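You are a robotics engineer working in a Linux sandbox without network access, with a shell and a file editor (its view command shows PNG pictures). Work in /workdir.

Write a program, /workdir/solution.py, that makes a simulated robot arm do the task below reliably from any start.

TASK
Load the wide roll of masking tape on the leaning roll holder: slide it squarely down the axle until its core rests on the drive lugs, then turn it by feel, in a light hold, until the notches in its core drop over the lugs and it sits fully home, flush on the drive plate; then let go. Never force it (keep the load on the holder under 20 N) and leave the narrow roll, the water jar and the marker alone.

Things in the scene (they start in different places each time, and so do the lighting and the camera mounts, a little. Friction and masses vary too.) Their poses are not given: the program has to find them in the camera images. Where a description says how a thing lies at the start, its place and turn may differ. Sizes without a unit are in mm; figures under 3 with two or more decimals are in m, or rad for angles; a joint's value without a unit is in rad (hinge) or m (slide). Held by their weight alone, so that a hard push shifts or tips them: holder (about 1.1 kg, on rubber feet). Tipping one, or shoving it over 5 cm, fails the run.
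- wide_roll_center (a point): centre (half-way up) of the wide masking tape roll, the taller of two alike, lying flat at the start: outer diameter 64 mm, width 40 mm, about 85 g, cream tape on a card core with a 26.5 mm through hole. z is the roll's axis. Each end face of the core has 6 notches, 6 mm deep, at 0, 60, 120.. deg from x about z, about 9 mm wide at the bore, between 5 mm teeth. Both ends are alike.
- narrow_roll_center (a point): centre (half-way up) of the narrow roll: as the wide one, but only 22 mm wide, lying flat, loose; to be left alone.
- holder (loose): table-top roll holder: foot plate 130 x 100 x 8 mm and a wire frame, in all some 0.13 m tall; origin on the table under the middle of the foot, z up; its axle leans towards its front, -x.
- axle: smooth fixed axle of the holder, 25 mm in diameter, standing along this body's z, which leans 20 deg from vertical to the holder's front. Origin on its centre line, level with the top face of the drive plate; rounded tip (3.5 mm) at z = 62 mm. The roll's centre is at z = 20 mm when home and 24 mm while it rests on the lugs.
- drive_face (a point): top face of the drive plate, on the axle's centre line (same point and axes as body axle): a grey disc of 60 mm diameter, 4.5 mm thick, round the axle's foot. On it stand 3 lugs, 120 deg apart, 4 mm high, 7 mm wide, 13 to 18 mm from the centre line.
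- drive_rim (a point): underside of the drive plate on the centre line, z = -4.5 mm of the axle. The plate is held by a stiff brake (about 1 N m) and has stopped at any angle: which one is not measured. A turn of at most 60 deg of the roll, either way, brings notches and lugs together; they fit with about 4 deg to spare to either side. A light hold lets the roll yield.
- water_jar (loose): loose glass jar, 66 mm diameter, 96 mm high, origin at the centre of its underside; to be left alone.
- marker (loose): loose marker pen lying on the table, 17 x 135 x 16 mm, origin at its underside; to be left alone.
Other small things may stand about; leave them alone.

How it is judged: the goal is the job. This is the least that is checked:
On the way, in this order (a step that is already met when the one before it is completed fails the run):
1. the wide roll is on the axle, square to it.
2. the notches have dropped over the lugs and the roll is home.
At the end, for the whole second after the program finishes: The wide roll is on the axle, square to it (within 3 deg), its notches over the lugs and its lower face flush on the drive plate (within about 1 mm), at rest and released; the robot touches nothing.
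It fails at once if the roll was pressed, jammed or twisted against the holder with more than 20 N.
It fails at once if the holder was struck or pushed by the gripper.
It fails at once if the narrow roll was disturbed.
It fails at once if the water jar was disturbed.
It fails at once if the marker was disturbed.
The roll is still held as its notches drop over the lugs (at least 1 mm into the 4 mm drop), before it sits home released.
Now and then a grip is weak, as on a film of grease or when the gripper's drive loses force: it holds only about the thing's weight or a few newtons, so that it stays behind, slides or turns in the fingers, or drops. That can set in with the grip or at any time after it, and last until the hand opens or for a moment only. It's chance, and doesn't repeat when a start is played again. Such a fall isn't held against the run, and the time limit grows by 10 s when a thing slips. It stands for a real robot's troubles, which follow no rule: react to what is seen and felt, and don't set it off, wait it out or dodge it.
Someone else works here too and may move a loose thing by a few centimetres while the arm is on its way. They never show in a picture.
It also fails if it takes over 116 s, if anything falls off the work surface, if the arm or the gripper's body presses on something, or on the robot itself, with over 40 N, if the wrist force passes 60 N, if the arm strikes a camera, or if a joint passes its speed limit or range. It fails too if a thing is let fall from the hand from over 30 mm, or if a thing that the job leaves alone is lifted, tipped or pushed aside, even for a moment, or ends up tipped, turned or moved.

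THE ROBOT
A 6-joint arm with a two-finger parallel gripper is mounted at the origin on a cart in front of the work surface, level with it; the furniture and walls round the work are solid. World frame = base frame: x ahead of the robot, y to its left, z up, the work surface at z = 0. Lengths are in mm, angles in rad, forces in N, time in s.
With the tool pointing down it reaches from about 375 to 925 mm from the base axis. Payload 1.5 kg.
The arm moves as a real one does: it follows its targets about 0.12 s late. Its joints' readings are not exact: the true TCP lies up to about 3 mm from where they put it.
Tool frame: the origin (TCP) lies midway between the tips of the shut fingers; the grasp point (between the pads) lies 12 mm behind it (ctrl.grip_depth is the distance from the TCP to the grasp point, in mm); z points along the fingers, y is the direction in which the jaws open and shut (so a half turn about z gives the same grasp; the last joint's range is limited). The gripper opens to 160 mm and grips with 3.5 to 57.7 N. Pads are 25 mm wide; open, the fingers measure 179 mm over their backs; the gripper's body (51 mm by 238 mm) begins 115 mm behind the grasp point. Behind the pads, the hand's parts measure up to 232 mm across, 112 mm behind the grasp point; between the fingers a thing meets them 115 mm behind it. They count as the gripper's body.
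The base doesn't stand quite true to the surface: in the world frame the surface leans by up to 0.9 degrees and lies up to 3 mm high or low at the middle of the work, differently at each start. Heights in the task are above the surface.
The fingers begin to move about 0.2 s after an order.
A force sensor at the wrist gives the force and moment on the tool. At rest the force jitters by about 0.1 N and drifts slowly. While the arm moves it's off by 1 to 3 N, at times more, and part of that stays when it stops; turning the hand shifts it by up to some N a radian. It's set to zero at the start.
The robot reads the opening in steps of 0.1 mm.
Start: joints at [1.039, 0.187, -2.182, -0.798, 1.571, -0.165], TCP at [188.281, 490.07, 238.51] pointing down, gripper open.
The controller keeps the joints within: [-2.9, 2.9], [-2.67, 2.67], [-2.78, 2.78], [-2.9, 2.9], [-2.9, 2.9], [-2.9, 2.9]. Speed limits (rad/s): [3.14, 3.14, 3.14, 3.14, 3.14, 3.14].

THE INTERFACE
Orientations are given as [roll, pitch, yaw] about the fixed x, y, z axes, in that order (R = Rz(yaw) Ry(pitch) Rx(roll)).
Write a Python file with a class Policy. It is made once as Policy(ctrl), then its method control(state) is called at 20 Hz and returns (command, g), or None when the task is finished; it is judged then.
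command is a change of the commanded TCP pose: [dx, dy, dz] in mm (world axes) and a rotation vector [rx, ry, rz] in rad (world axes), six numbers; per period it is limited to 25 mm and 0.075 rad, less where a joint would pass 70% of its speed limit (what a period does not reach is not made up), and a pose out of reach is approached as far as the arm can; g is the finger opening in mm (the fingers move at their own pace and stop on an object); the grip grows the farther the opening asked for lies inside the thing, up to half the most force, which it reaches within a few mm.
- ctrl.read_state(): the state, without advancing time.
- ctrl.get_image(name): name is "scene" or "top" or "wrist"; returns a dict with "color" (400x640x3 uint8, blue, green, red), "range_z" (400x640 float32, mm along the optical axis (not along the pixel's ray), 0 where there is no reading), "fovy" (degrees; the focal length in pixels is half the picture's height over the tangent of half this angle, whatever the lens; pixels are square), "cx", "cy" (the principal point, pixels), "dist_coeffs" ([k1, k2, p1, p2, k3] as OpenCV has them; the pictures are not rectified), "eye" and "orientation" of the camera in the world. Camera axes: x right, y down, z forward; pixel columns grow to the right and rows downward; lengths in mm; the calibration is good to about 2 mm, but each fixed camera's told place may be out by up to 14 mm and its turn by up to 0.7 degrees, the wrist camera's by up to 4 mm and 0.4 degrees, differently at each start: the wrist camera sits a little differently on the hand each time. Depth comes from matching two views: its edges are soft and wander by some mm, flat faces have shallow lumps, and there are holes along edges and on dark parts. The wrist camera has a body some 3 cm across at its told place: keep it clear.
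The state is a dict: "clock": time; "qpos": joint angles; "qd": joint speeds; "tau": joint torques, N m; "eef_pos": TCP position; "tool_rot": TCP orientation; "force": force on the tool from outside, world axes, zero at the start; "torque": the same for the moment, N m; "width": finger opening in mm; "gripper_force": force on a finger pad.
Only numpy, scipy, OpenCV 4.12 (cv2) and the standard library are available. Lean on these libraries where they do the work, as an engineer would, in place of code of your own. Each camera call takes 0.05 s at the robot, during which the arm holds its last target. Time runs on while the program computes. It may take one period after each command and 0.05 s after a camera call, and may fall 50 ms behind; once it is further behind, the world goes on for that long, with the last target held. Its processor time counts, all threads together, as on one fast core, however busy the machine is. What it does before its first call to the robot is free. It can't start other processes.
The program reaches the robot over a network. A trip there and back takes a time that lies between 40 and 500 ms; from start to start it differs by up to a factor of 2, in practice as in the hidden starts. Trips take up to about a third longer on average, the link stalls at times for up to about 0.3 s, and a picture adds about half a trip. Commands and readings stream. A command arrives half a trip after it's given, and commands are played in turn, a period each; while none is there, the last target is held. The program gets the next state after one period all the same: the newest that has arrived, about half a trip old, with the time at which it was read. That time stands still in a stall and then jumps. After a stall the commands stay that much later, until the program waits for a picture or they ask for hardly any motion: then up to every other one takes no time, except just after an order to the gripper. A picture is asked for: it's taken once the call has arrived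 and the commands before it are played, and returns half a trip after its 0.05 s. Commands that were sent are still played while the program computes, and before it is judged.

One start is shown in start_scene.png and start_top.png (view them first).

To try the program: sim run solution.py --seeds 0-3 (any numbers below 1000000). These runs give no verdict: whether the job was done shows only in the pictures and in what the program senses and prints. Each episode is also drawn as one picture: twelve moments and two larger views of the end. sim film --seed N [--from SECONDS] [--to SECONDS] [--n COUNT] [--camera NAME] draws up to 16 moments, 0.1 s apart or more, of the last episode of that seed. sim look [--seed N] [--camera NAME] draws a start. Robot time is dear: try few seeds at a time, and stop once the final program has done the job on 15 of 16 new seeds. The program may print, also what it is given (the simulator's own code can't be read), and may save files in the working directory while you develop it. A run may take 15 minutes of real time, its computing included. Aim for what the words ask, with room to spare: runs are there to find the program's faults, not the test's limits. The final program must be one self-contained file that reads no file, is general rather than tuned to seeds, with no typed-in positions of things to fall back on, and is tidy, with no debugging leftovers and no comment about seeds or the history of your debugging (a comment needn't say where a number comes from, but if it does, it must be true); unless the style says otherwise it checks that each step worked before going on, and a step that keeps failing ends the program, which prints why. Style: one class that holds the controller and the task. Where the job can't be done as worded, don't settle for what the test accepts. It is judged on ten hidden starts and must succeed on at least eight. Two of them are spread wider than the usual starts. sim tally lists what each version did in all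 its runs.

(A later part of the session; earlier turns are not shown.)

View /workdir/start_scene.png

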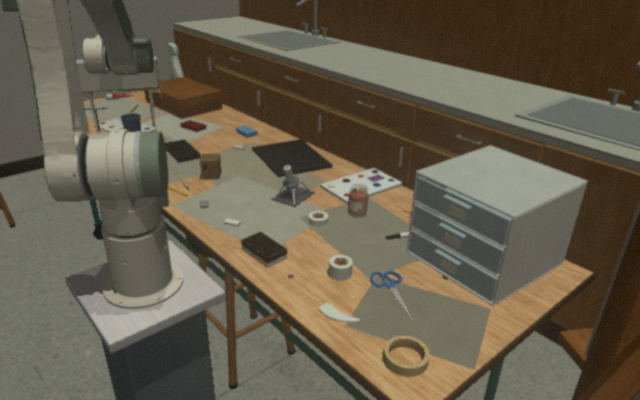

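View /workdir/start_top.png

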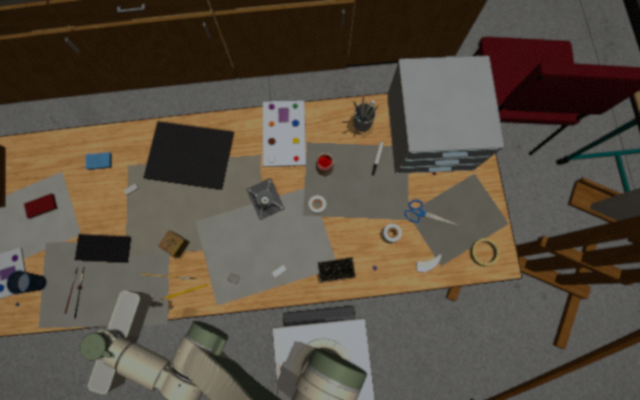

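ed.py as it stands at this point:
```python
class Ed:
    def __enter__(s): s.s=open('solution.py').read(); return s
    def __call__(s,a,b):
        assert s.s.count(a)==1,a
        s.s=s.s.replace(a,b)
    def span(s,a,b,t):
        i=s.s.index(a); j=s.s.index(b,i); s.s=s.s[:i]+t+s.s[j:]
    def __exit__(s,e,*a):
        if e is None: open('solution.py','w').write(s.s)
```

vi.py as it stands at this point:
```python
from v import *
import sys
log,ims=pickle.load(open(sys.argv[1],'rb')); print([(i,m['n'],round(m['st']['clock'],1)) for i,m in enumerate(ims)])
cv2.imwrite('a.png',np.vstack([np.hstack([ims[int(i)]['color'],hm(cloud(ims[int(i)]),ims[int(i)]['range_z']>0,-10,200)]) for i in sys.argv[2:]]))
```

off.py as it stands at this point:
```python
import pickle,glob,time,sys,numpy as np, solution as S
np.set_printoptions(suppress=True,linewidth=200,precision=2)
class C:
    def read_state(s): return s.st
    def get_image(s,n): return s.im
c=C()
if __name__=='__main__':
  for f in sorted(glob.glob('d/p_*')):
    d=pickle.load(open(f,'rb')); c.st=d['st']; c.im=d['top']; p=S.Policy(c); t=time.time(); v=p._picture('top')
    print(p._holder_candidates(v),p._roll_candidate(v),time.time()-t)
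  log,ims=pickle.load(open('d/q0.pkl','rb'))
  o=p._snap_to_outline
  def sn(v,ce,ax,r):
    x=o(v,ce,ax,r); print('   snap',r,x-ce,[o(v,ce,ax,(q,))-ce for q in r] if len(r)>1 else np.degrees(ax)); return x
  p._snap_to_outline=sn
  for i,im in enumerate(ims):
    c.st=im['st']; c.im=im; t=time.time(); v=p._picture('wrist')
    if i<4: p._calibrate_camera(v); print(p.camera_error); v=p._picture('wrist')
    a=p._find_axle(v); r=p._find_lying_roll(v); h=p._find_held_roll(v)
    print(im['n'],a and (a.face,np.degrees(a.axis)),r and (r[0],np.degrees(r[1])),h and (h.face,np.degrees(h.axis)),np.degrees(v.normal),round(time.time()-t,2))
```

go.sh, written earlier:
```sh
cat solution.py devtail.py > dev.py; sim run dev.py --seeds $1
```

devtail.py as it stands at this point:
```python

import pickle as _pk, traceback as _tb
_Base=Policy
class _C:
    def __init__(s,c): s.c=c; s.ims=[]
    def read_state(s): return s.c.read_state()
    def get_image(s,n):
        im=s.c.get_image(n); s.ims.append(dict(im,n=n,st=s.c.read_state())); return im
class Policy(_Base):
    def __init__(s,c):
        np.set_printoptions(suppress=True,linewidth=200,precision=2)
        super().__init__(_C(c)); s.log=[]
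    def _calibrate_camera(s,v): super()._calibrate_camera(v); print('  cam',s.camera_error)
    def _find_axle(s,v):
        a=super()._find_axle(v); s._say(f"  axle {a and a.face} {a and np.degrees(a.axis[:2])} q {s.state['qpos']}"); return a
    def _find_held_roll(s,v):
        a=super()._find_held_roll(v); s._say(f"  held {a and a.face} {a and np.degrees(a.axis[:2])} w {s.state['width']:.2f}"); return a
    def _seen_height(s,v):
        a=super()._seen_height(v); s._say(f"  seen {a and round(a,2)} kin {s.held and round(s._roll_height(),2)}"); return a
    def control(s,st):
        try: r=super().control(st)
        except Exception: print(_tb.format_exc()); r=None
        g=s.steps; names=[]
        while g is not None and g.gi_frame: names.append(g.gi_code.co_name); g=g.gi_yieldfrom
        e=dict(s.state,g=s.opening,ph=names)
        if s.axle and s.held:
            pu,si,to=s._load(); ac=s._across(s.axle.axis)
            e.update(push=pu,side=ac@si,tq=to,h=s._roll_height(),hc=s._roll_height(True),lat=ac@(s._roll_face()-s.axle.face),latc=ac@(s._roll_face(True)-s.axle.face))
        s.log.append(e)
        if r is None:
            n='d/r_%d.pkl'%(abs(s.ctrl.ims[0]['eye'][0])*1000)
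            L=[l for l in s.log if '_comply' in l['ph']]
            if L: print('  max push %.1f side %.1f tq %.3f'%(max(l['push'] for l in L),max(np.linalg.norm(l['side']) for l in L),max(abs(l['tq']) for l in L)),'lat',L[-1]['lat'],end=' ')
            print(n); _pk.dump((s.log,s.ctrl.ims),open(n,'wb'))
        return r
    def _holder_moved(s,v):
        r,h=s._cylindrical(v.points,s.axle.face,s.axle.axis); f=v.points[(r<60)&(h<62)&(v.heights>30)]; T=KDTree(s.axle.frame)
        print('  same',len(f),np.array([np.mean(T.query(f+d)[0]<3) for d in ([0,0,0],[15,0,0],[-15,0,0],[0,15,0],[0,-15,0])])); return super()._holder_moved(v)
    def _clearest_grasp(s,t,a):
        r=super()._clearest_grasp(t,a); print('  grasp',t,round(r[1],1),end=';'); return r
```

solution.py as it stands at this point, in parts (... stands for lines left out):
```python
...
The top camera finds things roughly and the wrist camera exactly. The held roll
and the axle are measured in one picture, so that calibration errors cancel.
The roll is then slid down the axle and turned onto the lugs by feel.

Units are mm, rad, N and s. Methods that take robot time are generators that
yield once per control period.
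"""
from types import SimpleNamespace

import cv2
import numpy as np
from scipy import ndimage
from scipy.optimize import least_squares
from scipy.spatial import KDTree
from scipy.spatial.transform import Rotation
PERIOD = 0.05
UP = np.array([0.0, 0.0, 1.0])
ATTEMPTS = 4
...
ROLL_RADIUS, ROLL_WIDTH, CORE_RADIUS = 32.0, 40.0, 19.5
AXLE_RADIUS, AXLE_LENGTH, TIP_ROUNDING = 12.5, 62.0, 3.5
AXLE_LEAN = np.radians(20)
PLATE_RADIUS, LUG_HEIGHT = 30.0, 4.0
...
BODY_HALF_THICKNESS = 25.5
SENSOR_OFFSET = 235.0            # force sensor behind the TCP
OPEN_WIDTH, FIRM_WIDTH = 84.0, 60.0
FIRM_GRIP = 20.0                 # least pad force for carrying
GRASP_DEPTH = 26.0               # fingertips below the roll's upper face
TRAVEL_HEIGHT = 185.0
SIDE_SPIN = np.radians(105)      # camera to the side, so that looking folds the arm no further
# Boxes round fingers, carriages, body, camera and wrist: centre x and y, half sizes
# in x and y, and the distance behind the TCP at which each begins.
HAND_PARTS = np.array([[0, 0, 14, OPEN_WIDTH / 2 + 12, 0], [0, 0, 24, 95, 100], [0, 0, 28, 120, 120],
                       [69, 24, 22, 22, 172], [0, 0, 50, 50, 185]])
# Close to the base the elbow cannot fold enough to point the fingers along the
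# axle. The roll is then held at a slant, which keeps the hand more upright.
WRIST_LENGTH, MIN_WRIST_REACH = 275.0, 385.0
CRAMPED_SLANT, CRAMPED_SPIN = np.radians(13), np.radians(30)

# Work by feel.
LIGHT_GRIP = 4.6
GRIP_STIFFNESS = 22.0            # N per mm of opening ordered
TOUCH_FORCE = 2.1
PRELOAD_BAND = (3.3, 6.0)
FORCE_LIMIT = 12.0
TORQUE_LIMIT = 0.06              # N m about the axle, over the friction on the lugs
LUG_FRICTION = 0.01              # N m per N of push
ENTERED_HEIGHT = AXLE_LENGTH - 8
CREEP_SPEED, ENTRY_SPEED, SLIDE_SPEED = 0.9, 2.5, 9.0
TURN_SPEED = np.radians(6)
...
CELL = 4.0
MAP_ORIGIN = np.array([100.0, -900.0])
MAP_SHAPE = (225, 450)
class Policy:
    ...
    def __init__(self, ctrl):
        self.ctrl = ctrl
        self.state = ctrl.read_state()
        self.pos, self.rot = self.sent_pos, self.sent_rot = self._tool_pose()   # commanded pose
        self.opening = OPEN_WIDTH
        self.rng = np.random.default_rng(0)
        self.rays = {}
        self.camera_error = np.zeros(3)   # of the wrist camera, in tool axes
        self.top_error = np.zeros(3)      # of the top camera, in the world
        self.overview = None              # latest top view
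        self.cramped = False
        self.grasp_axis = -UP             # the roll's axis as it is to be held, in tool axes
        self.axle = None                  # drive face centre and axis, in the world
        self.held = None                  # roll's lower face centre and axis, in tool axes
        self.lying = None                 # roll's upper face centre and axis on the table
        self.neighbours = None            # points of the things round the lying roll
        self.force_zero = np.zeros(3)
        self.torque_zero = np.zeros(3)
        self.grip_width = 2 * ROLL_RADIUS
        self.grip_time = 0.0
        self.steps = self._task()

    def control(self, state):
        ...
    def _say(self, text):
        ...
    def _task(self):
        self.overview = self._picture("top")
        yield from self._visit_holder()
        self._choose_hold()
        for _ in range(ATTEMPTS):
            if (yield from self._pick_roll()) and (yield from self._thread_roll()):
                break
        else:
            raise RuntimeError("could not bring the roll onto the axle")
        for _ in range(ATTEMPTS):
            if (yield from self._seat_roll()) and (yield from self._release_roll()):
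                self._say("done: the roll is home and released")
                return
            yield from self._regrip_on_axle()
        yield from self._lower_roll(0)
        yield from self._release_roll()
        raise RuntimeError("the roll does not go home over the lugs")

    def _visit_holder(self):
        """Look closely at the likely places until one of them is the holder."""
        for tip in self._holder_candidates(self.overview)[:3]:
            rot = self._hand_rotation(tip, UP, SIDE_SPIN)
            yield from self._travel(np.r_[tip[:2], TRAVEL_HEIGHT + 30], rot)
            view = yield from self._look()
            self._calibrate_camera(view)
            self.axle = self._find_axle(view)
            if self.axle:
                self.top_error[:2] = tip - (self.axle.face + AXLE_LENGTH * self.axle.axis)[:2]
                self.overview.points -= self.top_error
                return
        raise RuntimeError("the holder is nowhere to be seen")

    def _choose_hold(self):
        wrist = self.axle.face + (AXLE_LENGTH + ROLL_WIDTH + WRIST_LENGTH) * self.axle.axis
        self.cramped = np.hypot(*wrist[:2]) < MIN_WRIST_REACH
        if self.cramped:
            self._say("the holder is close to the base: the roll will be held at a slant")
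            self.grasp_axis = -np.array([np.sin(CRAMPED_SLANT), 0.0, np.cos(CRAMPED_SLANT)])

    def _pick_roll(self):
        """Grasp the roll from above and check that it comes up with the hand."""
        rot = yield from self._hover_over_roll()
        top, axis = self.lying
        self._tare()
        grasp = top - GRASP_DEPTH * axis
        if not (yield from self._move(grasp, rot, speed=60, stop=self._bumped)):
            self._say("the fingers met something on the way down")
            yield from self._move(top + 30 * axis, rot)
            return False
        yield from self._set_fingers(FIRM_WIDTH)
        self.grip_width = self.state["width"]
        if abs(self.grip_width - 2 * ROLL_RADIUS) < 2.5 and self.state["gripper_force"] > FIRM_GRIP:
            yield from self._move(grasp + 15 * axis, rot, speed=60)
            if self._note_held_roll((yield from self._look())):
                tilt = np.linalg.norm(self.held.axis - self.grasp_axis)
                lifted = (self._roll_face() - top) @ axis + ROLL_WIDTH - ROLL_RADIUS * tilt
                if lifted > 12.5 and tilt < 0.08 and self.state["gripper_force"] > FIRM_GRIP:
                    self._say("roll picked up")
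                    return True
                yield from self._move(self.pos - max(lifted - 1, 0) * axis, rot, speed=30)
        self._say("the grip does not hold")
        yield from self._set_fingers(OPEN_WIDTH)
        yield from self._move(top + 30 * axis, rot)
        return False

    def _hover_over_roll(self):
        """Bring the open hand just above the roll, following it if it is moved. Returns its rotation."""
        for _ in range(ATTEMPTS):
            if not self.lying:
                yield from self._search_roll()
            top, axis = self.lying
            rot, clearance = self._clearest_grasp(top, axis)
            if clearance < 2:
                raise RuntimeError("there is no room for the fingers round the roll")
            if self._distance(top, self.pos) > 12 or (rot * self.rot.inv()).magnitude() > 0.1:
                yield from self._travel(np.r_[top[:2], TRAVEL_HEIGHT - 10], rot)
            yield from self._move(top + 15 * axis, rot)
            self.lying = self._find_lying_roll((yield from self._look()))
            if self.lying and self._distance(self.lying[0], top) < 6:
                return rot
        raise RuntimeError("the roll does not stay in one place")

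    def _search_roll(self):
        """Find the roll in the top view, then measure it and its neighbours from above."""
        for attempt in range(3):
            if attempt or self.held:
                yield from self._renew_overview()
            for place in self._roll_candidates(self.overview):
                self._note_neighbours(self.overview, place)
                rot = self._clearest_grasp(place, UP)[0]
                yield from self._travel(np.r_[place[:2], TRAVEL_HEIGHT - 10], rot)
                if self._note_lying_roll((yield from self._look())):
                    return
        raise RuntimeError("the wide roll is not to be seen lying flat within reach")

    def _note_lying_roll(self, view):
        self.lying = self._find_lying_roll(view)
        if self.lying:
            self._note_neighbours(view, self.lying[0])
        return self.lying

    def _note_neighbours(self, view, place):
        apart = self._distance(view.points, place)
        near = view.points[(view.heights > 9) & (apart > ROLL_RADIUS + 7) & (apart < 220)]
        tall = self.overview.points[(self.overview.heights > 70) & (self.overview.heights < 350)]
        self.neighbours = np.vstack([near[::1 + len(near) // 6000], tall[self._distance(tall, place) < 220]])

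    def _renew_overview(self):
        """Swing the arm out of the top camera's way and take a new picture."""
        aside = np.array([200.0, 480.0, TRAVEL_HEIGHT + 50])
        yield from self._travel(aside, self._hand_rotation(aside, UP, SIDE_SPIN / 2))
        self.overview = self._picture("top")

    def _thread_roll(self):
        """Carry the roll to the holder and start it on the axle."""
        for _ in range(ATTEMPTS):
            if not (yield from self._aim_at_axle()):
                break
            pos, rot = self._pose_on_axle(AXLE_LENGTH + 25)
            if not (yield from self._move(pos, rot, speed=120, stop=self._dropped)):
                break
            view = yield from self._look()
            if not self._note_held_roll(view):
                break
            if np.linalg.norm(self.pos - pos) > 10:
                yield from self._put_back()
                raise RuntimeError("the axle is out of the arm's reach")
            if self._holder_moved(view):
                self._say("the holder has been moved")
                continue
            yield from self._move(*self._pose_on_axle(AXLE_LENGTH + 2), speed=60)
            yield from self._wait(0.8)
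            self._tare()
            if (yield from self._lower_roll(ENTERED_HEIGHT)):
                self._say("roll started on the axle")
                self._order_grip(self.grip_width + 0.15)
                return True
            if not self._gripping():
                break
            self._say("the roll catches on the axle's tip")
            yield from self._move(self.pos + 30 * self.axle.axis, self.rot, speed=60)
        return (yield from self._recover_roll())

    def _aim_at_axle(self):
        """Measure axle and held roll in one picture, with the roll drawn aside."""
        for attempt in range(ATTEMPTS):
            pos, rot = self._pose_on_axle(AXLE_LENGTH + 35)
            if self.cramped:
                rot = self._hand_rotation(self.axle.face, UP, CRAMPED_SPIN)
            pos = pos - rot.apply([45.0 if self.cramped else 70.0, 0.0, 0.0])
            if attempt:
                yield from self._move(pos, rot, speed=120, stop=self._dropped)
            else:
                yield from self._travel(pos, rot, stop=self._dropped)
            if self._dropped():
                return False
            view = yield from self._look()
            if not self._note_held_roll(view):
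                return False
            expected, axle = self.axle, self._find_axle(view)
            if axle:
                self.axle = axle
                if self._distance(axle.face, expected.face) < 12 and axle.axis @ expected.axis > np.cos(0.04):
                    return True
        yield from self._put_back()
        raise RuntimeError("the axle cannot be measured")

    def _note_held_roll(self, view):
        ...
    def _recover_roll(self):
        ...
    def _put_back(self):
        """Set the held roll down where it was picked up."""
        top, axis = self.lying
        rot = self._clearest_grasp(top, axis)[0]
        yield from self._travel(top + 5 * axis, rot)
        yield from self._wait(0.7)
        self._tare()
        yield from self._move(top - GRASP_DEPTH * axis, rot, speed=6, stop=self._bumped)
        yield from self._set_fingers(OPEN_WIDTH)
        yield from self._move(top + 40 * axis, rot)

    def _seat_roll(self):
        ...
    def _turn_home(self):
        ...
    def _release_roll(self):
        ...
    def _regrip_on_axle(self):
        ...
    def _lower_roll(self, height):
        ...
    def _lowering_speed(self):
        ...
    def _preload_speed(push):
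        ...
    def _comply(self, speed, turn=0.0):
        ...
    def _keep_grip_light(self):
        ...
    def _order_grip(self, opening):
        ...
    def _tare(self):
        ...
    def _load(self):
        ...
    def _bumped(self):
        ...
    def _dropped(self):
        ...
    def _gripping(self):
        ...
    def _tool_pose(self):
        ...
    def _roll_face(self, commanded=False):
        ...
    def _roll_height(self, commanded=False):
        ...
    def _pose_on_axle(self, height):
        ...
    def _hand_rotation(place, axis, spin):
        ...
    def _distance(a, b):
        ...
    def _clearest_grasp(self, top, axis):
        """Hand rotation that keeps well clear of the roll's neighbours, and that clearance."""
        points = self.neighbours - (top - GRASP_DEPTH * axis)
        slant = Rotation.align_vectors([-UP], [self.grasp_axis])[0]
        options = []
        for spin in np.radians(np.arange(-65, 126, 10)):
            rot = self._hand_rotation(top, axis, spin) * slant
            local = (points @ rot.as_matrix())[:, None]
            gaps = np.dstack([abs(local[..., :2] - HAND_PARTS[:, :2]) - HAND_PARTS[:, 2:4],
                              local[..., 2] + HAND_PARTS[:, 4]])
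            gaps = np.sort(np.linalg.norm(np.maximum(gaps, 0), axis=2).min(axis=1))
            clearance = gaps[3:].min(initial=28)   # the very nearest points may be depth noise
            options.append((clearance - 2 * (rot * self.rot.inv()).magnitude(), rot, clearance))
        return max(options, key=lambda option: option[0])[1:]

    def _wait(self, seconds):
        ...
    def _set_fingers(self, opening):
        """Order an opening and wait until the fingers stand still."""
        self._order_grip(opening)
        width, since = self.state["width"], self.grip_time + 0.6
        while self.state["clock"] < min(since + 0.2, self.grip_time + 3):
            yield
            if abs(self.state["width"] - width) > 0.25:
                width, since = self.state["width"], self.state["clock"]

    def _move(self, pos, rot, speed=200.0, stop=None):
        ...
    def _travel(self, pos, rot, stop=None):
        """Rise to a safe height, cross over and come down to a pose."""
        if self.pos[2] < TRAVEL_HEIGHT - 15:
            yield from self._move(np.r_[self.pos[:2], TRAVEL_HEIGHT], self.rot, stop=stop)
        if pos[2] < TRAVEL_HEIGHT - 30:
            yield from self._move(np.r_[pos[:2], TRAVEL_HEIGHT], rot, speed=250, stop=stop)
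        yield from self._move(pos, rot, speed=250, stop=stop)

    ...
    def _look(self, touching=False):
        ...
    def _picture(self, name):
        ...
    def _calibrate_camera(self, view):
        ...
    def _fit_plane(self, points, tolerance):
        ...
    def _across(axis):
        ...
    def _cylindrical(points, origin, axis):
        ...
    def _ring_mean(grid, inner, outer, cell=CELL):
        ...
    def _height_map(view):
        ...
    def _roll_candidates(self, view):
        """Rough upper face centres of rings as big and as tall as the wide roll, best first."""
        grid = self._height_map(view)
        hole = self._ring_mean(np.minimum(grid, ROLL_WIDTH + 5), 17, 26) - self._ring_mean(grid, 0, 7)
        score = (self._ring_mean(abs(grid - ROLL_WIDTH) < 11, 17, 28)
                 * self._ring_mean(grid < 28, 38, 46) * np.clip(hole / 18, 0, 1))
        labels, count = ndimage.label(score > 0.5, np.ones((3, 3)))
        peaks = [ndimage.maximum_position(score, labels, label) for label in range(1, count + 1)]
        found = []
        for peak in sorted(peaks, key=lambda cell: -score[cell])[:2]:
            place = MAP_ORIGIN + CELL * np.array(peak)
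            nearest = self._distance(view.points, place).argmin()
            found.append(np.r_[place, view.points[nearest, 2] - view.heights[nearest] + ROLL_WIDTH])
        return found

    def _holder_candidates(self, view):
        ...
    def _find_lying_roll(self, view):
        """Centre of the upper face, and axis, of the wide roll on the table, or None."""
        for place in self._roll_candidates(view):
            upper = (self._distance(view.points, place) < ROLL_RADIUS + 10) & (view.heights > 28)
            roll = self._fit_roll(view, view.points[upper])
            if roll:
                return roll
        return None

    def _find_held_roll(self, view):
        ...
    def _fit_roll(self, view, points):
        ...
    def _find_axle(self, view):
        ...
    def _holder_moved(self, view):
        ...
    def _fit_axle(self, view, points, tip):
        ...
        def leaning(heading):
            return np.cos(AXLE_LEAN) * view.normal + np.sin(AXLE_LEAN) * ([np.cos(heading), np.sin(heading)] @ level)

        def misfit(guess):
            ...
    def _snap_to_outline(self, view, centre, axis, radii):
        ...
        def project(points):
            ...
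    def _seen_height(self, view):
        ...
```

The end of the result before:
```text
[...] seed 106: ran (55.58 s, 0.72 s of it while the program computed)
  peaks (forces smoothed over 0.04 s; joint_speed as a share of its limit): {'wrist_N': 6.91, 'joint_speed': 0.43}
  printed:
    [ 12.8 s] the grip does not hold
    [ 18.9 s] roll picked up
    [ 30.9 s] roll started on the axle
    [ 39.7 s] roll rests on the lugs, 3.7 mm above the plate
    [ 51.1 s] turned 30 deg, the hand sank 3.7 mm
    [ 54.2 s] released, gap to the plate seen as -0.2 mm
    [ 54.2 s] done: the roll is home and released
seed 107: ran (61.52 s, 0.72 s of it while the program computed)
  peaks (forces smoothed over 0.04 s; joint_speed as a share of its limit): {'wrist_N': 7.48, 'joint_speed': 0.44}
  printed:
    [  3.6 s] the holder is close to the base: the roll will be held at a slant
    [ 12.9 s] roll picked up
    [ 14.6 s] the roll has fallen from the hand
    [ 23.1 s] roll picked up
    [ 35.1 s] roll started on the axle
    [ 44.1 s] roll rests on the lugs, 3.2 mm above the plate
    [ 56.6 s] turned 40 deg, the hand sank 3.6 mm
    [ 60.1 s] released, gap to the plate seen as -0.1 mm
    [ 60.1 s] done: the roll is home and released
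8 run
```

```bash
cd /workdir; python3 - <<'E'
from ed import Ed
with Ed() as rep:
  rep("self.grip_time + 0.6\n","self.grip_time + 1.2\n")
  rep('''        self.overview = self._picture("top")
        yield from self._visit_holder()
''','''        for _ in range(ATTEMPTS):
            if (yield from self._visit_holder()):
                break
        else:
            raise RuntimeError("the holder is nowhere to be seen")
''')
  rep('''        """Look closely at the likely places until one of them is the holder."""
''','''        """Look closely at the likely places in a top view. True if one of them is the holder."""
        yield from self._renew_overview()
''')
  rep('''                return
        raise RuntimeError("the holder is nowhere to be seen")

    def _choose_hold(self):
''','''                return True
        return False

    def _choose_hold(self):
        """Hold the roll square in the hand, unless that would put the axle out of reach."""
''')
  rep('''        """Swing the arm out of the top camera's way and take a new picture."""
        aside = np.array([200.0, 480.0, TRAVEL_HEIGHT + 50])
        yield from self._travel(aside, self._hand_rotation(aside, UP, SIDE_SPIN / 2))
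''','''        """Take a top view with the arm at its start pose, out of the camera's way."""
        if self.overview:
            yield from self._travel(*self.start_pose)
''')
  rep('''        self.pos, self.rot = self.sent_pos, self.sent_rot = self._tool_pose()   # commanded pose
''','''        self.start_pose = self._tool_pose()
        self.pos, self.rot = self.start_pose             # TCP pose to command next
        self.sent_pos, self.sent_rot = self.start_pose   # TCP pose commanded so far
''')
  rep('''            return np.cos(AXLE_LEAN) * view.normal + np.sin(AXLE_LEAN) * ([np.cos(heading), np.sin(heading)] @ level)
''','''            front = [np.cos(heading), np.sin(heading)] @ level
            return np.cos(AXLE_LEAN) * view.normal + np.sin(AXLE_LEAN) * front
''')
E
md5sum solution.py; sim run solution.py --seeds 200-207 | grep -v -E "drawn|printed"
```

```text
36763762ac569a7d646aee001712ad02  solution.py
seed 200: ran (52.73 s, 0.53 s of it while the program computed)
  peaks (forces smoothed over 0.04 s; joint_speed as a share of its limit): {'wrist_N': 6.73, 'joint_speed': 0.51}
    [ 13.5 s] roll picked up
    [ 25.9 s] roll started on the axle
    [ 35.4 s] roll rests on the lugs, 3.5 mm above the plate
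    [ 48.1 s] turned 38 deg, the hand sank 3.6 mm
    [ 51.3 s] released, gap to the plate seen as -0.2 mm
    [ 51.3 s] done: the roll is home and released
seed 201: ran (46.23 s, 0.59 s of it while the program computed)
  peaks (forces smoothed over 0.04 s; joint_speed as a share of its limit): {'wrist_N': 6.82, 'joint_speed': 0.53}
    [ 12.4 s] roll picked up
    [ 24.8 s] roll started on the axle
    [ 34.4 s] roll rests on the lugs, 3.6 mm above the plate
    [ 41.8 s] turned 13 deg, the hand sank 3.7 mm
    [ 44.9 s] released, gap to the plate seen as -0.0 mm
    [ 44.9 s] done: the roll is home and released
seed 202: ran (48.32 s, 0.6 s of it while the program computed)
  peaks (forces smoothed over 0.04 s; joint_speed as a share of its limit): {'wrist_N': 7.88, 'joint_speed': 0.51}
    [ 12.0 s] roll picked up
    [ 23.7 s] roll started on the axle
    [ 33.4 s] roll rests on the lugs, 3.7 mm above the plate
    [ 43.8 s] turned 29 deg, the hand sank 3.8 mm
    [ 46.9 s] released, gap to the plate seen as -0.1 mm
    [ 46.9 s] done: the roll is home and released
seed 203: ran (42.59 s, 0.55 s of it while the program computed)
  peaks (forces smoothed over 0.04 s; joint_speed as a share of its limit): {'wrist_N': 4.12, 'joint_speed': 0.44}; upsets: ['wide_roll was moved 23 mm at 5.6 s']
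    [ 12.3 s] roll picked up
    [ 24.0 s] roll started on the axle
    [ 32.8 s] roll rests on the lugs, 3.4 mm above the plate
    [ 38.2 s] turned 5 deg, the hand sank 3.4 mm
    [ 41.1 s] released, gap to the plate seen as -0.2 mm
    [ 41.1 s] done: the roll is home and released
seed 204: ran (44.15 s, 0.53 s of it while the program computed)
  peaks (forces smoothed over 0.04 s; joint_speed as a share of its limit): {'wrist_N': 7.19, 'joint_speed': 0.39}
    [ 12.1 s] roll picked up
    [ 23.7 s] roll started on the axle
    [ 32.2 s] roll rests on the lugs, 3.6 mm above the plate
    [ 39.8 s] turned 17 deg, the hand sank 3.7 mm
    [ 42.8 s] released, gap to the plate seen as -0.3 mm
    [ 42.8 s] done: the roll is home and released
seed 205: ran (52.74 s, 0.54 s of it while the program computed)
  peaks (forces smoothed over 0.04 s; joint_speed as a share of its limit): {'wrist_N': 6.93, 'joint_speed': 0.38}; upsets: ['wide_roll was moved 21 mm at 5.3 s']
    [ 12.9 s] roll picked up
    [ 24.9 s] roll started on the axle
    [ 34.5 s] roll rests on the lugs, 3.2 mm above the plate
    [ 48.5 s] turned 44 deg, the hand sank 3.7 mm
    [ 51.4 s] released, gap to the plate seen as -0.1 mm
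    [ 51.4 s] done: the roll is home and released
seed 206: ran (42.12 s, 0.59 s of it while the program computed)
  peaks (forces smoothed over 0.04 s; joint_speed as a share of its limit): {'wrist_N': 6.68, 'joint_speed': 0.41}; upsets: ['wide_roll was moved 22 mm at 5.2 s']
    [ 12.3 s] roll picked up
    [ 22.9 s] roll started on the axle
    [ 32.1 s] roll rests on the lugs, 3.3 mm above the plate
    [ 37.6 s] turned 5 deg, the hand sank 3.4 mm
    [ 40.8 s] released, gap to the plate seen as -0.0 mm
    [ 40.8 s] done: the roll is home and released
seed 207: ran (29.71 s, 0.7 s of it while the program computed)
  peaks (forces smoothed over 0.04 s; joint_speed as a share of its limit): {'wrist_N': 3.37, 'joint_speed': 0.48}; upsets: ['wide_roll was moved 16 mm at 5.2 s']
    [ 28.2 s] giving up: there is no room for the fingers round the roll
8 run
```

```bash
cd /workdir; cp pics/film_*_207.png b.png; sh go.sh 207; python3 vi.py $(ls -t d/r_* | head -1) 0 2 3 -1
```

View /workdir/b.png

View /workdir/a.png

```text
seed 207: ran (19.02 s, 0.61 s of it while the program computed)
  peaks (forces smoothed over 0.04 s; joint_speed as a share of its limit): {'wrist_N': 3.85, 'joint_speed': 0.48}; upsets: ['wide_roll was moved 16 mm at 5.2 s']
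  printed:
      cam [ 2.65 -2.72  0.  ]
    [  3.1 s]   axle [514.24 242.11  68.52] [-18.71  -1.53] q [ 0.28  0.28 -2.14 -0.85  1.58 -1.99]
      grasp [ 616.   -300.     54.67] 0.0;  grasp [ 316.   -116.     57.71] 0.5;  grasp [ 628.   -300.     54.11] 0.0;  grasp [ 647.91 -300.27   41.12] 0.0;[ 17.5 s] giving up: there is no room for the fingers round the roll
    d/r_252677.pkl
seed 207 drawn, picture: /workdir/pics/film_41_207.png
1 run
[(0, 'top', 0.3), (1, 'wrist', 3.1), (2, 'wrist', 6.8), (3, 'wrist', 9.4), (4, 'top', 12.6), (5, 'wrist', 17.5)]
```

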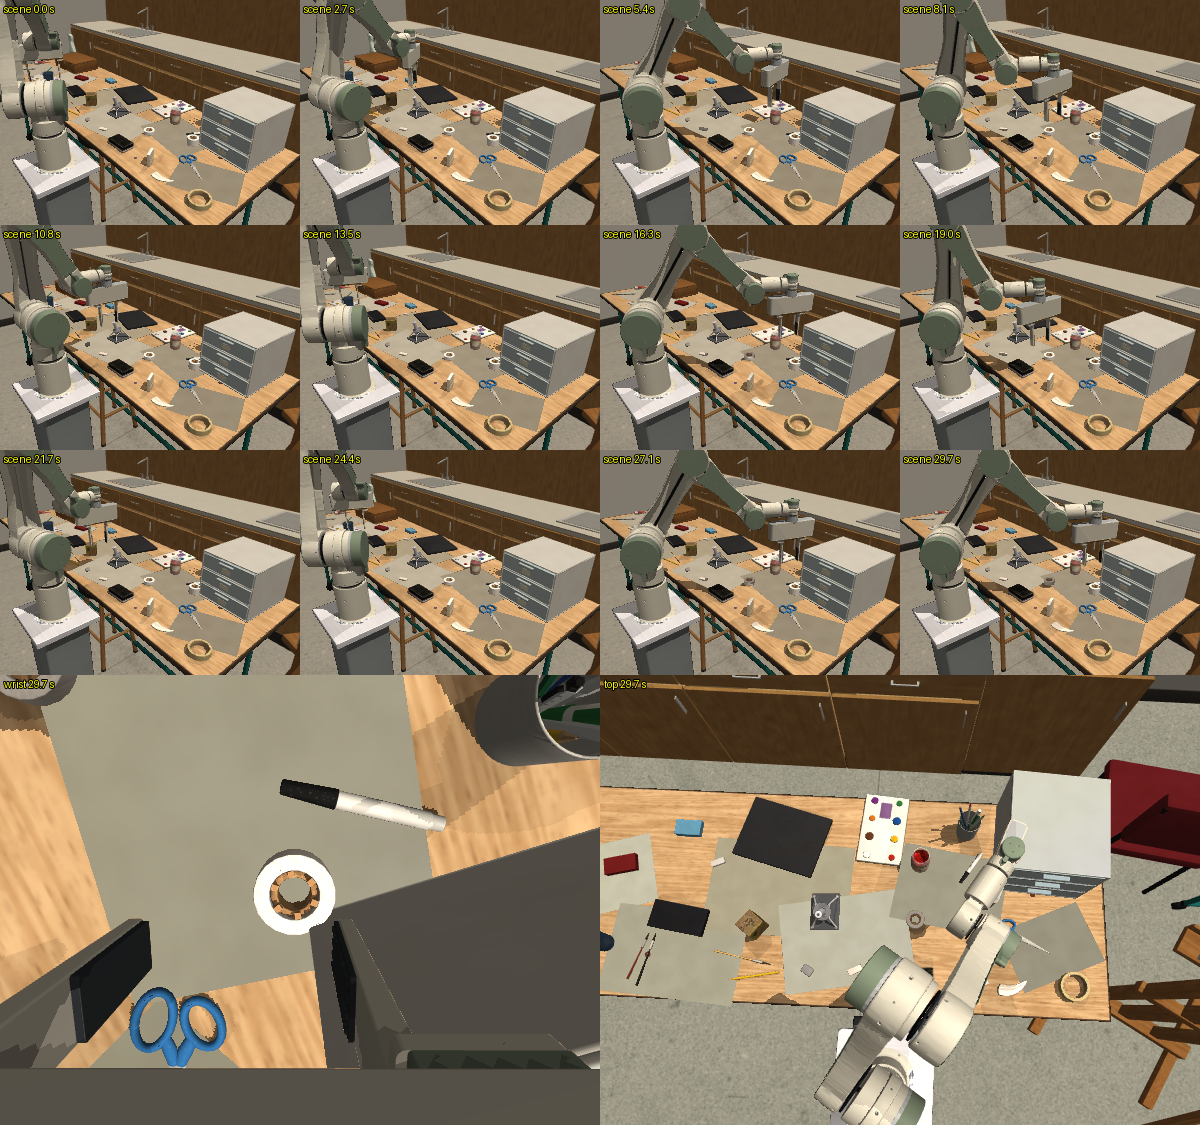

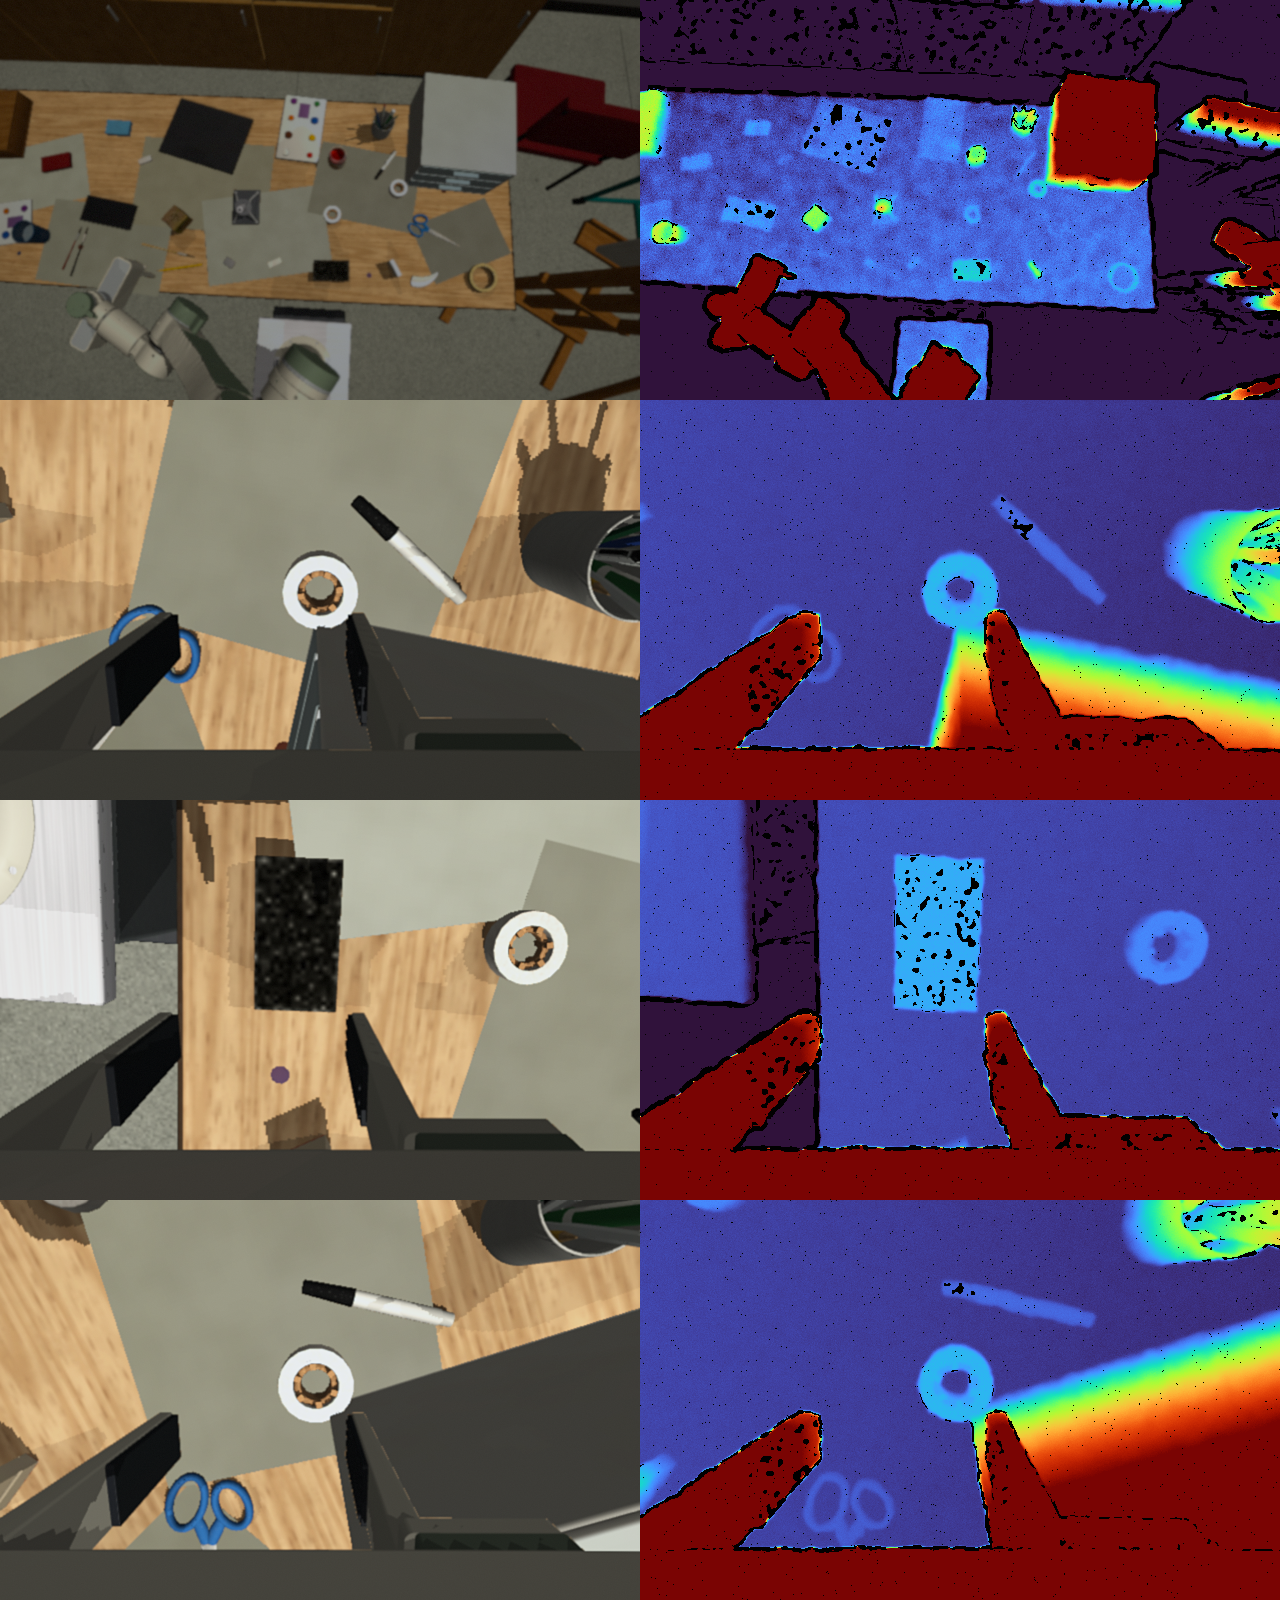

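```bash
cd /workdir; python3 - <<'E'
from ed import Ed
with Ed() as rep:
  rep.span("# Close to the base the elbow","# Work by feel.",'''# The roll is held at a slant where the hand must lean away from something tall, or where
# the holder is so close to the base that the elbow cannot fold enough for a square hold.
SLANT, SLANT_SPIN = np.radians(13), np.radians(30)
WRIST_LENGTH, MIN_WRIST_REACH = 275.0, 385.0
MIN_REACH = 350.0

''')
  rep('''        self.cramped = False
        self.grasp_axis = -UP             # the roll's axis as it is to be held, in tool axes
''','''        self.slant = 0.0                  # angle between fingers and roll axis in the chosen grasp
''')
  rep("        self._choose_hold()\n","")
  rep.span("    def _choose_hold","    def _pick_roll","")
  rep('''            rot, clearance = self._clearest_grasp(top, axis)
''','''            rot, self.slant, clearance = self._clearest_grasp(top, axis, self._usable_slants())
''')
  rep("np.r_[top[:2], TRAVEL_HEIGHT - 10]","self._turning_place(top)")
  rep("np.r_[place[:2], TRAVEL_HEIGHT - 10]","self._turning_place(place)")
  rep("self._clearest_grasp(place, UP)[0]","self._clearest_grasp(place, UP, [0.0])[0]")
  rep('''        rot = self._clearest_grasp(top, axis)[0]
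''','''        rot = self._clearest_grasp(top, axis, [self.slant])[0]
''')
  rep.span("    def _note_neighbours","    def _renew_overview",'''    def _note_neighbours(self, view, place):
        """Collect what stands round the roll, with the top view's tall things where this view is blind."""
        apart = self._distance(view.points, place)
        near = view.points[(view.heights > 9) & (apart < 220)
                           & ((apart > ROLL_RADIUS + 7) | (view.heights > ROLL_WIDTH + 15))]
        tall = self.overview.points[(self.overview.heights > 70) & (self.overview.heights < 350)]
        tall = tall[self._distance(tall, place) < 220]
        low_ground = KDTree(view.points[(view.heights < ROLL_WIDTH + 5) & (apart < 100), :2])
        tall = tall[low_ground.query(tall[:, :2], distance_upper_bound=2)[0] > 2]
        self.neighbours = np.vstack([near[::1 + len(near) // 4000], tall])

    def _turning_place(self, top):
        """Point above the roll where the hand can turn without touching a tall neighbour."""
        close = self.neighbours[self._distance(self.neighbours, top) < 90]
        return np.r_[top[:2], (close[:, 2] + 15).max(initial=TRAVEL_HEIGHT - 10)]

''')
  rep('''    def _note_lying_roll(self, view):
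''','''    def _note_lying_roll(self, view):
        """Remember the roll on the table and its neighbours. None if the view does not show it."""
''')
  rep.s=rep.s.replace("self.cramped","self.slant").replace("CRAMPED_SPIN","SLANT_SPIN")
  rep.span("    def _clearest_grasp","    def _wait",'''    @property
    def grasp_axis(self):
        """The roll's axis as it is meant to be held, in tool axes."""
        return -np.array([np.sin(self.slant), 0.0, np.cos(self.slant)])

    def _usable_slants(self):
        """The holds with which the arm reaches the axle."""
        wrist = self.axle.face + (AXLE_LENGTH + ROLL_WIDTH + WRIST_LENGTH) * self.axle.axis
        return [SLANT] if np.hypot(*wrist[:2]) < MIN_WRIST_REACH else [0.0, SLANT]

    def _clearest_grasp(self, top, axis, slants):
        """Hand rotation and slant that keep well clear of the roll's neighbours, and that clearance."""
        points = self.neighbours - (top - GRASP_DEPTH * axis)
        options = []
        for slant, spin in product(slants, np.radians(np.arange(-65, 136, 10))):
            rot = self._hand_rotation(top, axis, spin) * Rotation.from_euler("y", -slant)
            local = (points @ rot.as_matrix())[:, None]
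            gaps = np.dstack([abs(local[..., :2] - HAND_PARTS[:, :2]) - HAND_PARTS[:, 2:4],
                              local[..., 2] + HAND_PARTS[:, 4]])
            gaps = np.sort(np.linalg.norm(np.maximum(gaps, 0), axis=2).min(axis=1))
            clearance = gaps[3:].min(initial=28)   # the very nearest points may be depth noise
            merit = clearance - 2 * (rot * self.rot.inv()).magnitude() - (6 if slant else 0)
            options.append((merit if clearance else -np.inf, rot, slant, clearance))
        options.insert(0, (-np.inf, self._hand_rotation(top, axis, SIDE_SPIN), 0.0, 0.0))
        return max(options, key=lambda option: option[0])[1:]

''')
  rep('''        options = []
        for slant, spin''','''        options = [(-np.inf, self._hand_rotation(top, axis, SIDE_SPIN), 0.0, 0.0)]   # if nothing is clear
        for slant, spin''')
  rep('''            merit = clearance - 2 * (rot * self.rot.inv()).magnitude() - (6 if slant else 0)
            options.append((merit if clearance else -np.inf, rot, slant, clearance))
        options.insert(0, (-np.inf, self._hand_rotation(top, axis, SIDE_SPIN), 0.0, 0.0))
''','''            if clearance:
                merit = clearance - 2 * (rot * self.rot.inv()).magnitude() - (4 if slant else 0)
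                options.append((merit, rot, slant, clearance))
''')
  rep("from types import","from itertools import product\nfrom types import")
  rep('''        if self.pos[2] < TRAVEL_HEIGHT - 15:
            yield from self._move(np.r_[self.pos[:2], TRAVEL_HEIGHT], self.rot, stop=stop)
''','''        height = max(TRAVEL_HEIGHT, pos[2])
        if self.pos[2] < height - 15:
            yield from self._move(np.r_[self.pos[:2], height], self.rot, stop=stop)
''')
  rep("& (view.heights > 28)\n","& (abs(view.heights - ROLL_WIDTH) < 12)\n")
  rep("upper = (self._distance(view.points, place) < ROLL_RADIUS + 10) & (abs(view.heights - ROLL_WIDTH) < 12)","near = self._distance(view.points, place) < ROLL_RADIUS + 10")
  rep("view.points[upper]","view.points[near & (abs(view.heights - ROLL_WIDTH) < 12)]")
  rep('''view.heights[nearest] + ROLL_WIDTH])
        return found
''','''view.heights[nearest] + ROLL_WIDTH])
        return [place for place in found if np.hypot(*place[:2]) > MIN_REACH][:2]
''')
  rep("-score[cell])[:2]:","-score[cell]):")
E
sed -i 's/def _clearest_grasp(s,t,a):/def _clearest_grasp(s,t,a,k):/; s/_clearest_grasp(t,a); print(.  grasp.,t,round(r\[1\],1)/_clearest_grasp(t,a,k); print("  grasp",t,round(r[1],2),round(r[2],1)/' devtail.py
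cat > t4.py <<'E'
from off import *
for f in sorted(glob.glob('d/r_*')):
  log,ims=pickle.load(open(f,'rb'))
  def pic(i): c.im=ims[i]; c.st=c.im['st']; return p._picture(c.im['n'])
  c.st=ims[0]['st']; p=S.Policy(c); p.overview=pic(0); tip=p._holder_candidates(p.overview)[0]; v=pic(1); p._calibrate_camera(v); p.axle=p._find_axle(v)
  p.overview.points[:,:2]-=tip-(p.axle.face+62*p.axle.axis)[:2]
  pl=p._roll_candidates(p.overview); p._note_neighbours(p.overview,pl[0]); z0=p._turning_place(pl[0])[2]
  v=pic(2); p.pos,p.rot=p._tool_pose(); t=time.time(); p._note_lying_roll(v); r=p._clearest_grasp(*p.lying,p._usable_slants())
  print(f,len(pl),p.lying[0],round(z0),p._turning_place(p.lying[0])[2].round(),r[0].as_euler('xyz',degrees=True),np.array(r[1:]),round(time.time()-t,2))
E
python3 t4.py
```

```text
d/r_236074.pkl 1 [ 637.44 -246.45   44.36] 284 284.0 [179.9   13.91 103.84] [ 0.23 28.  ] 0.11
d/r_238417.pkl 1 [571.06 -88.55  35.69] 175 175.0 [179.23  -0.11  66.19] [ 0. 28.] 0.11
d/r_238827.pkl 1 [441.    45.25  37.3 ] 175 175.0 [179.65  -0.25  40.86] [ 0. 28.] 0.09
d/r_250793.pkl 1 [ 555.62 -121.15   34.1 ] 175 175.0 [-179.25    0.23   -7.3 ] [ 0. 28.] 0.1
d/r_252677.pkl 1 [ 646.97 -300.33   40.97] 296 296.0 [-179.23   12.37  100.27] [ 0.23 19.44] 0.15
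d/r_255063.pkl 1 [ 514.29 -184.71   36.24] 175 175.0 [-179.16   -0.12  -34.76] [ 0. 28.] 0.12
d/r_256833.pkl 1 [531.71 -67.95  39.03] 175 175.0 [179.93   0.71  -2.28] [ 0. 28.] 0.12
d/r_258670.pkl 1 [ 531.9  -150.75   39.42] 175 175.0 [-179.58   -0.26   19.17] [ 0. 28.] 0.11
d/r_258950.pkl 1 [ 497.88 -199.66   36.78] 175 175.0 [-179.6    -0.89   83.14] [ 0. 28.] 0.11
d/r_268063.pkl 1 [ 477.99 -160.01   41.21] 175 175.0 [-179.67   -0.07   96.49] [ 0. 28.] 0.1
d/r_270608.pkl 1 [463.8   48.48  45.14] 175 175.0 [-179.2    -0.24   90.97] [ 0. 28.] 0.1
d/r_278837.pkl 1 [ 452.45 -195.58   38.34] 175 175.0 [179.86   0.63 -48.38] [ 0. 28.] 0.09
d/r_280117.pkl 1 [ 634.81 -106.07   41.28] 175 175.0 [-179.14    0.2    -4.48] [ 0. 28.] 0.11
d/r_286271.pkl 1 [466.38  -6.21  39.07] 175 175.0 [-179.72    0.35   54.24] [ 0. 28.] 0.1
d/r_286873.pkl 1 [ 557.05 -131.09   39.99] 175 175.0 [179.95  -0.86 111.76] [ 0. 28.] 0.1
d/r_287773.pkl 1 [ 446.72 -196.09   40.07] 175 175.0 [-179.38   -0.05   71.3 ] [ 0. 28.] 0.1
```

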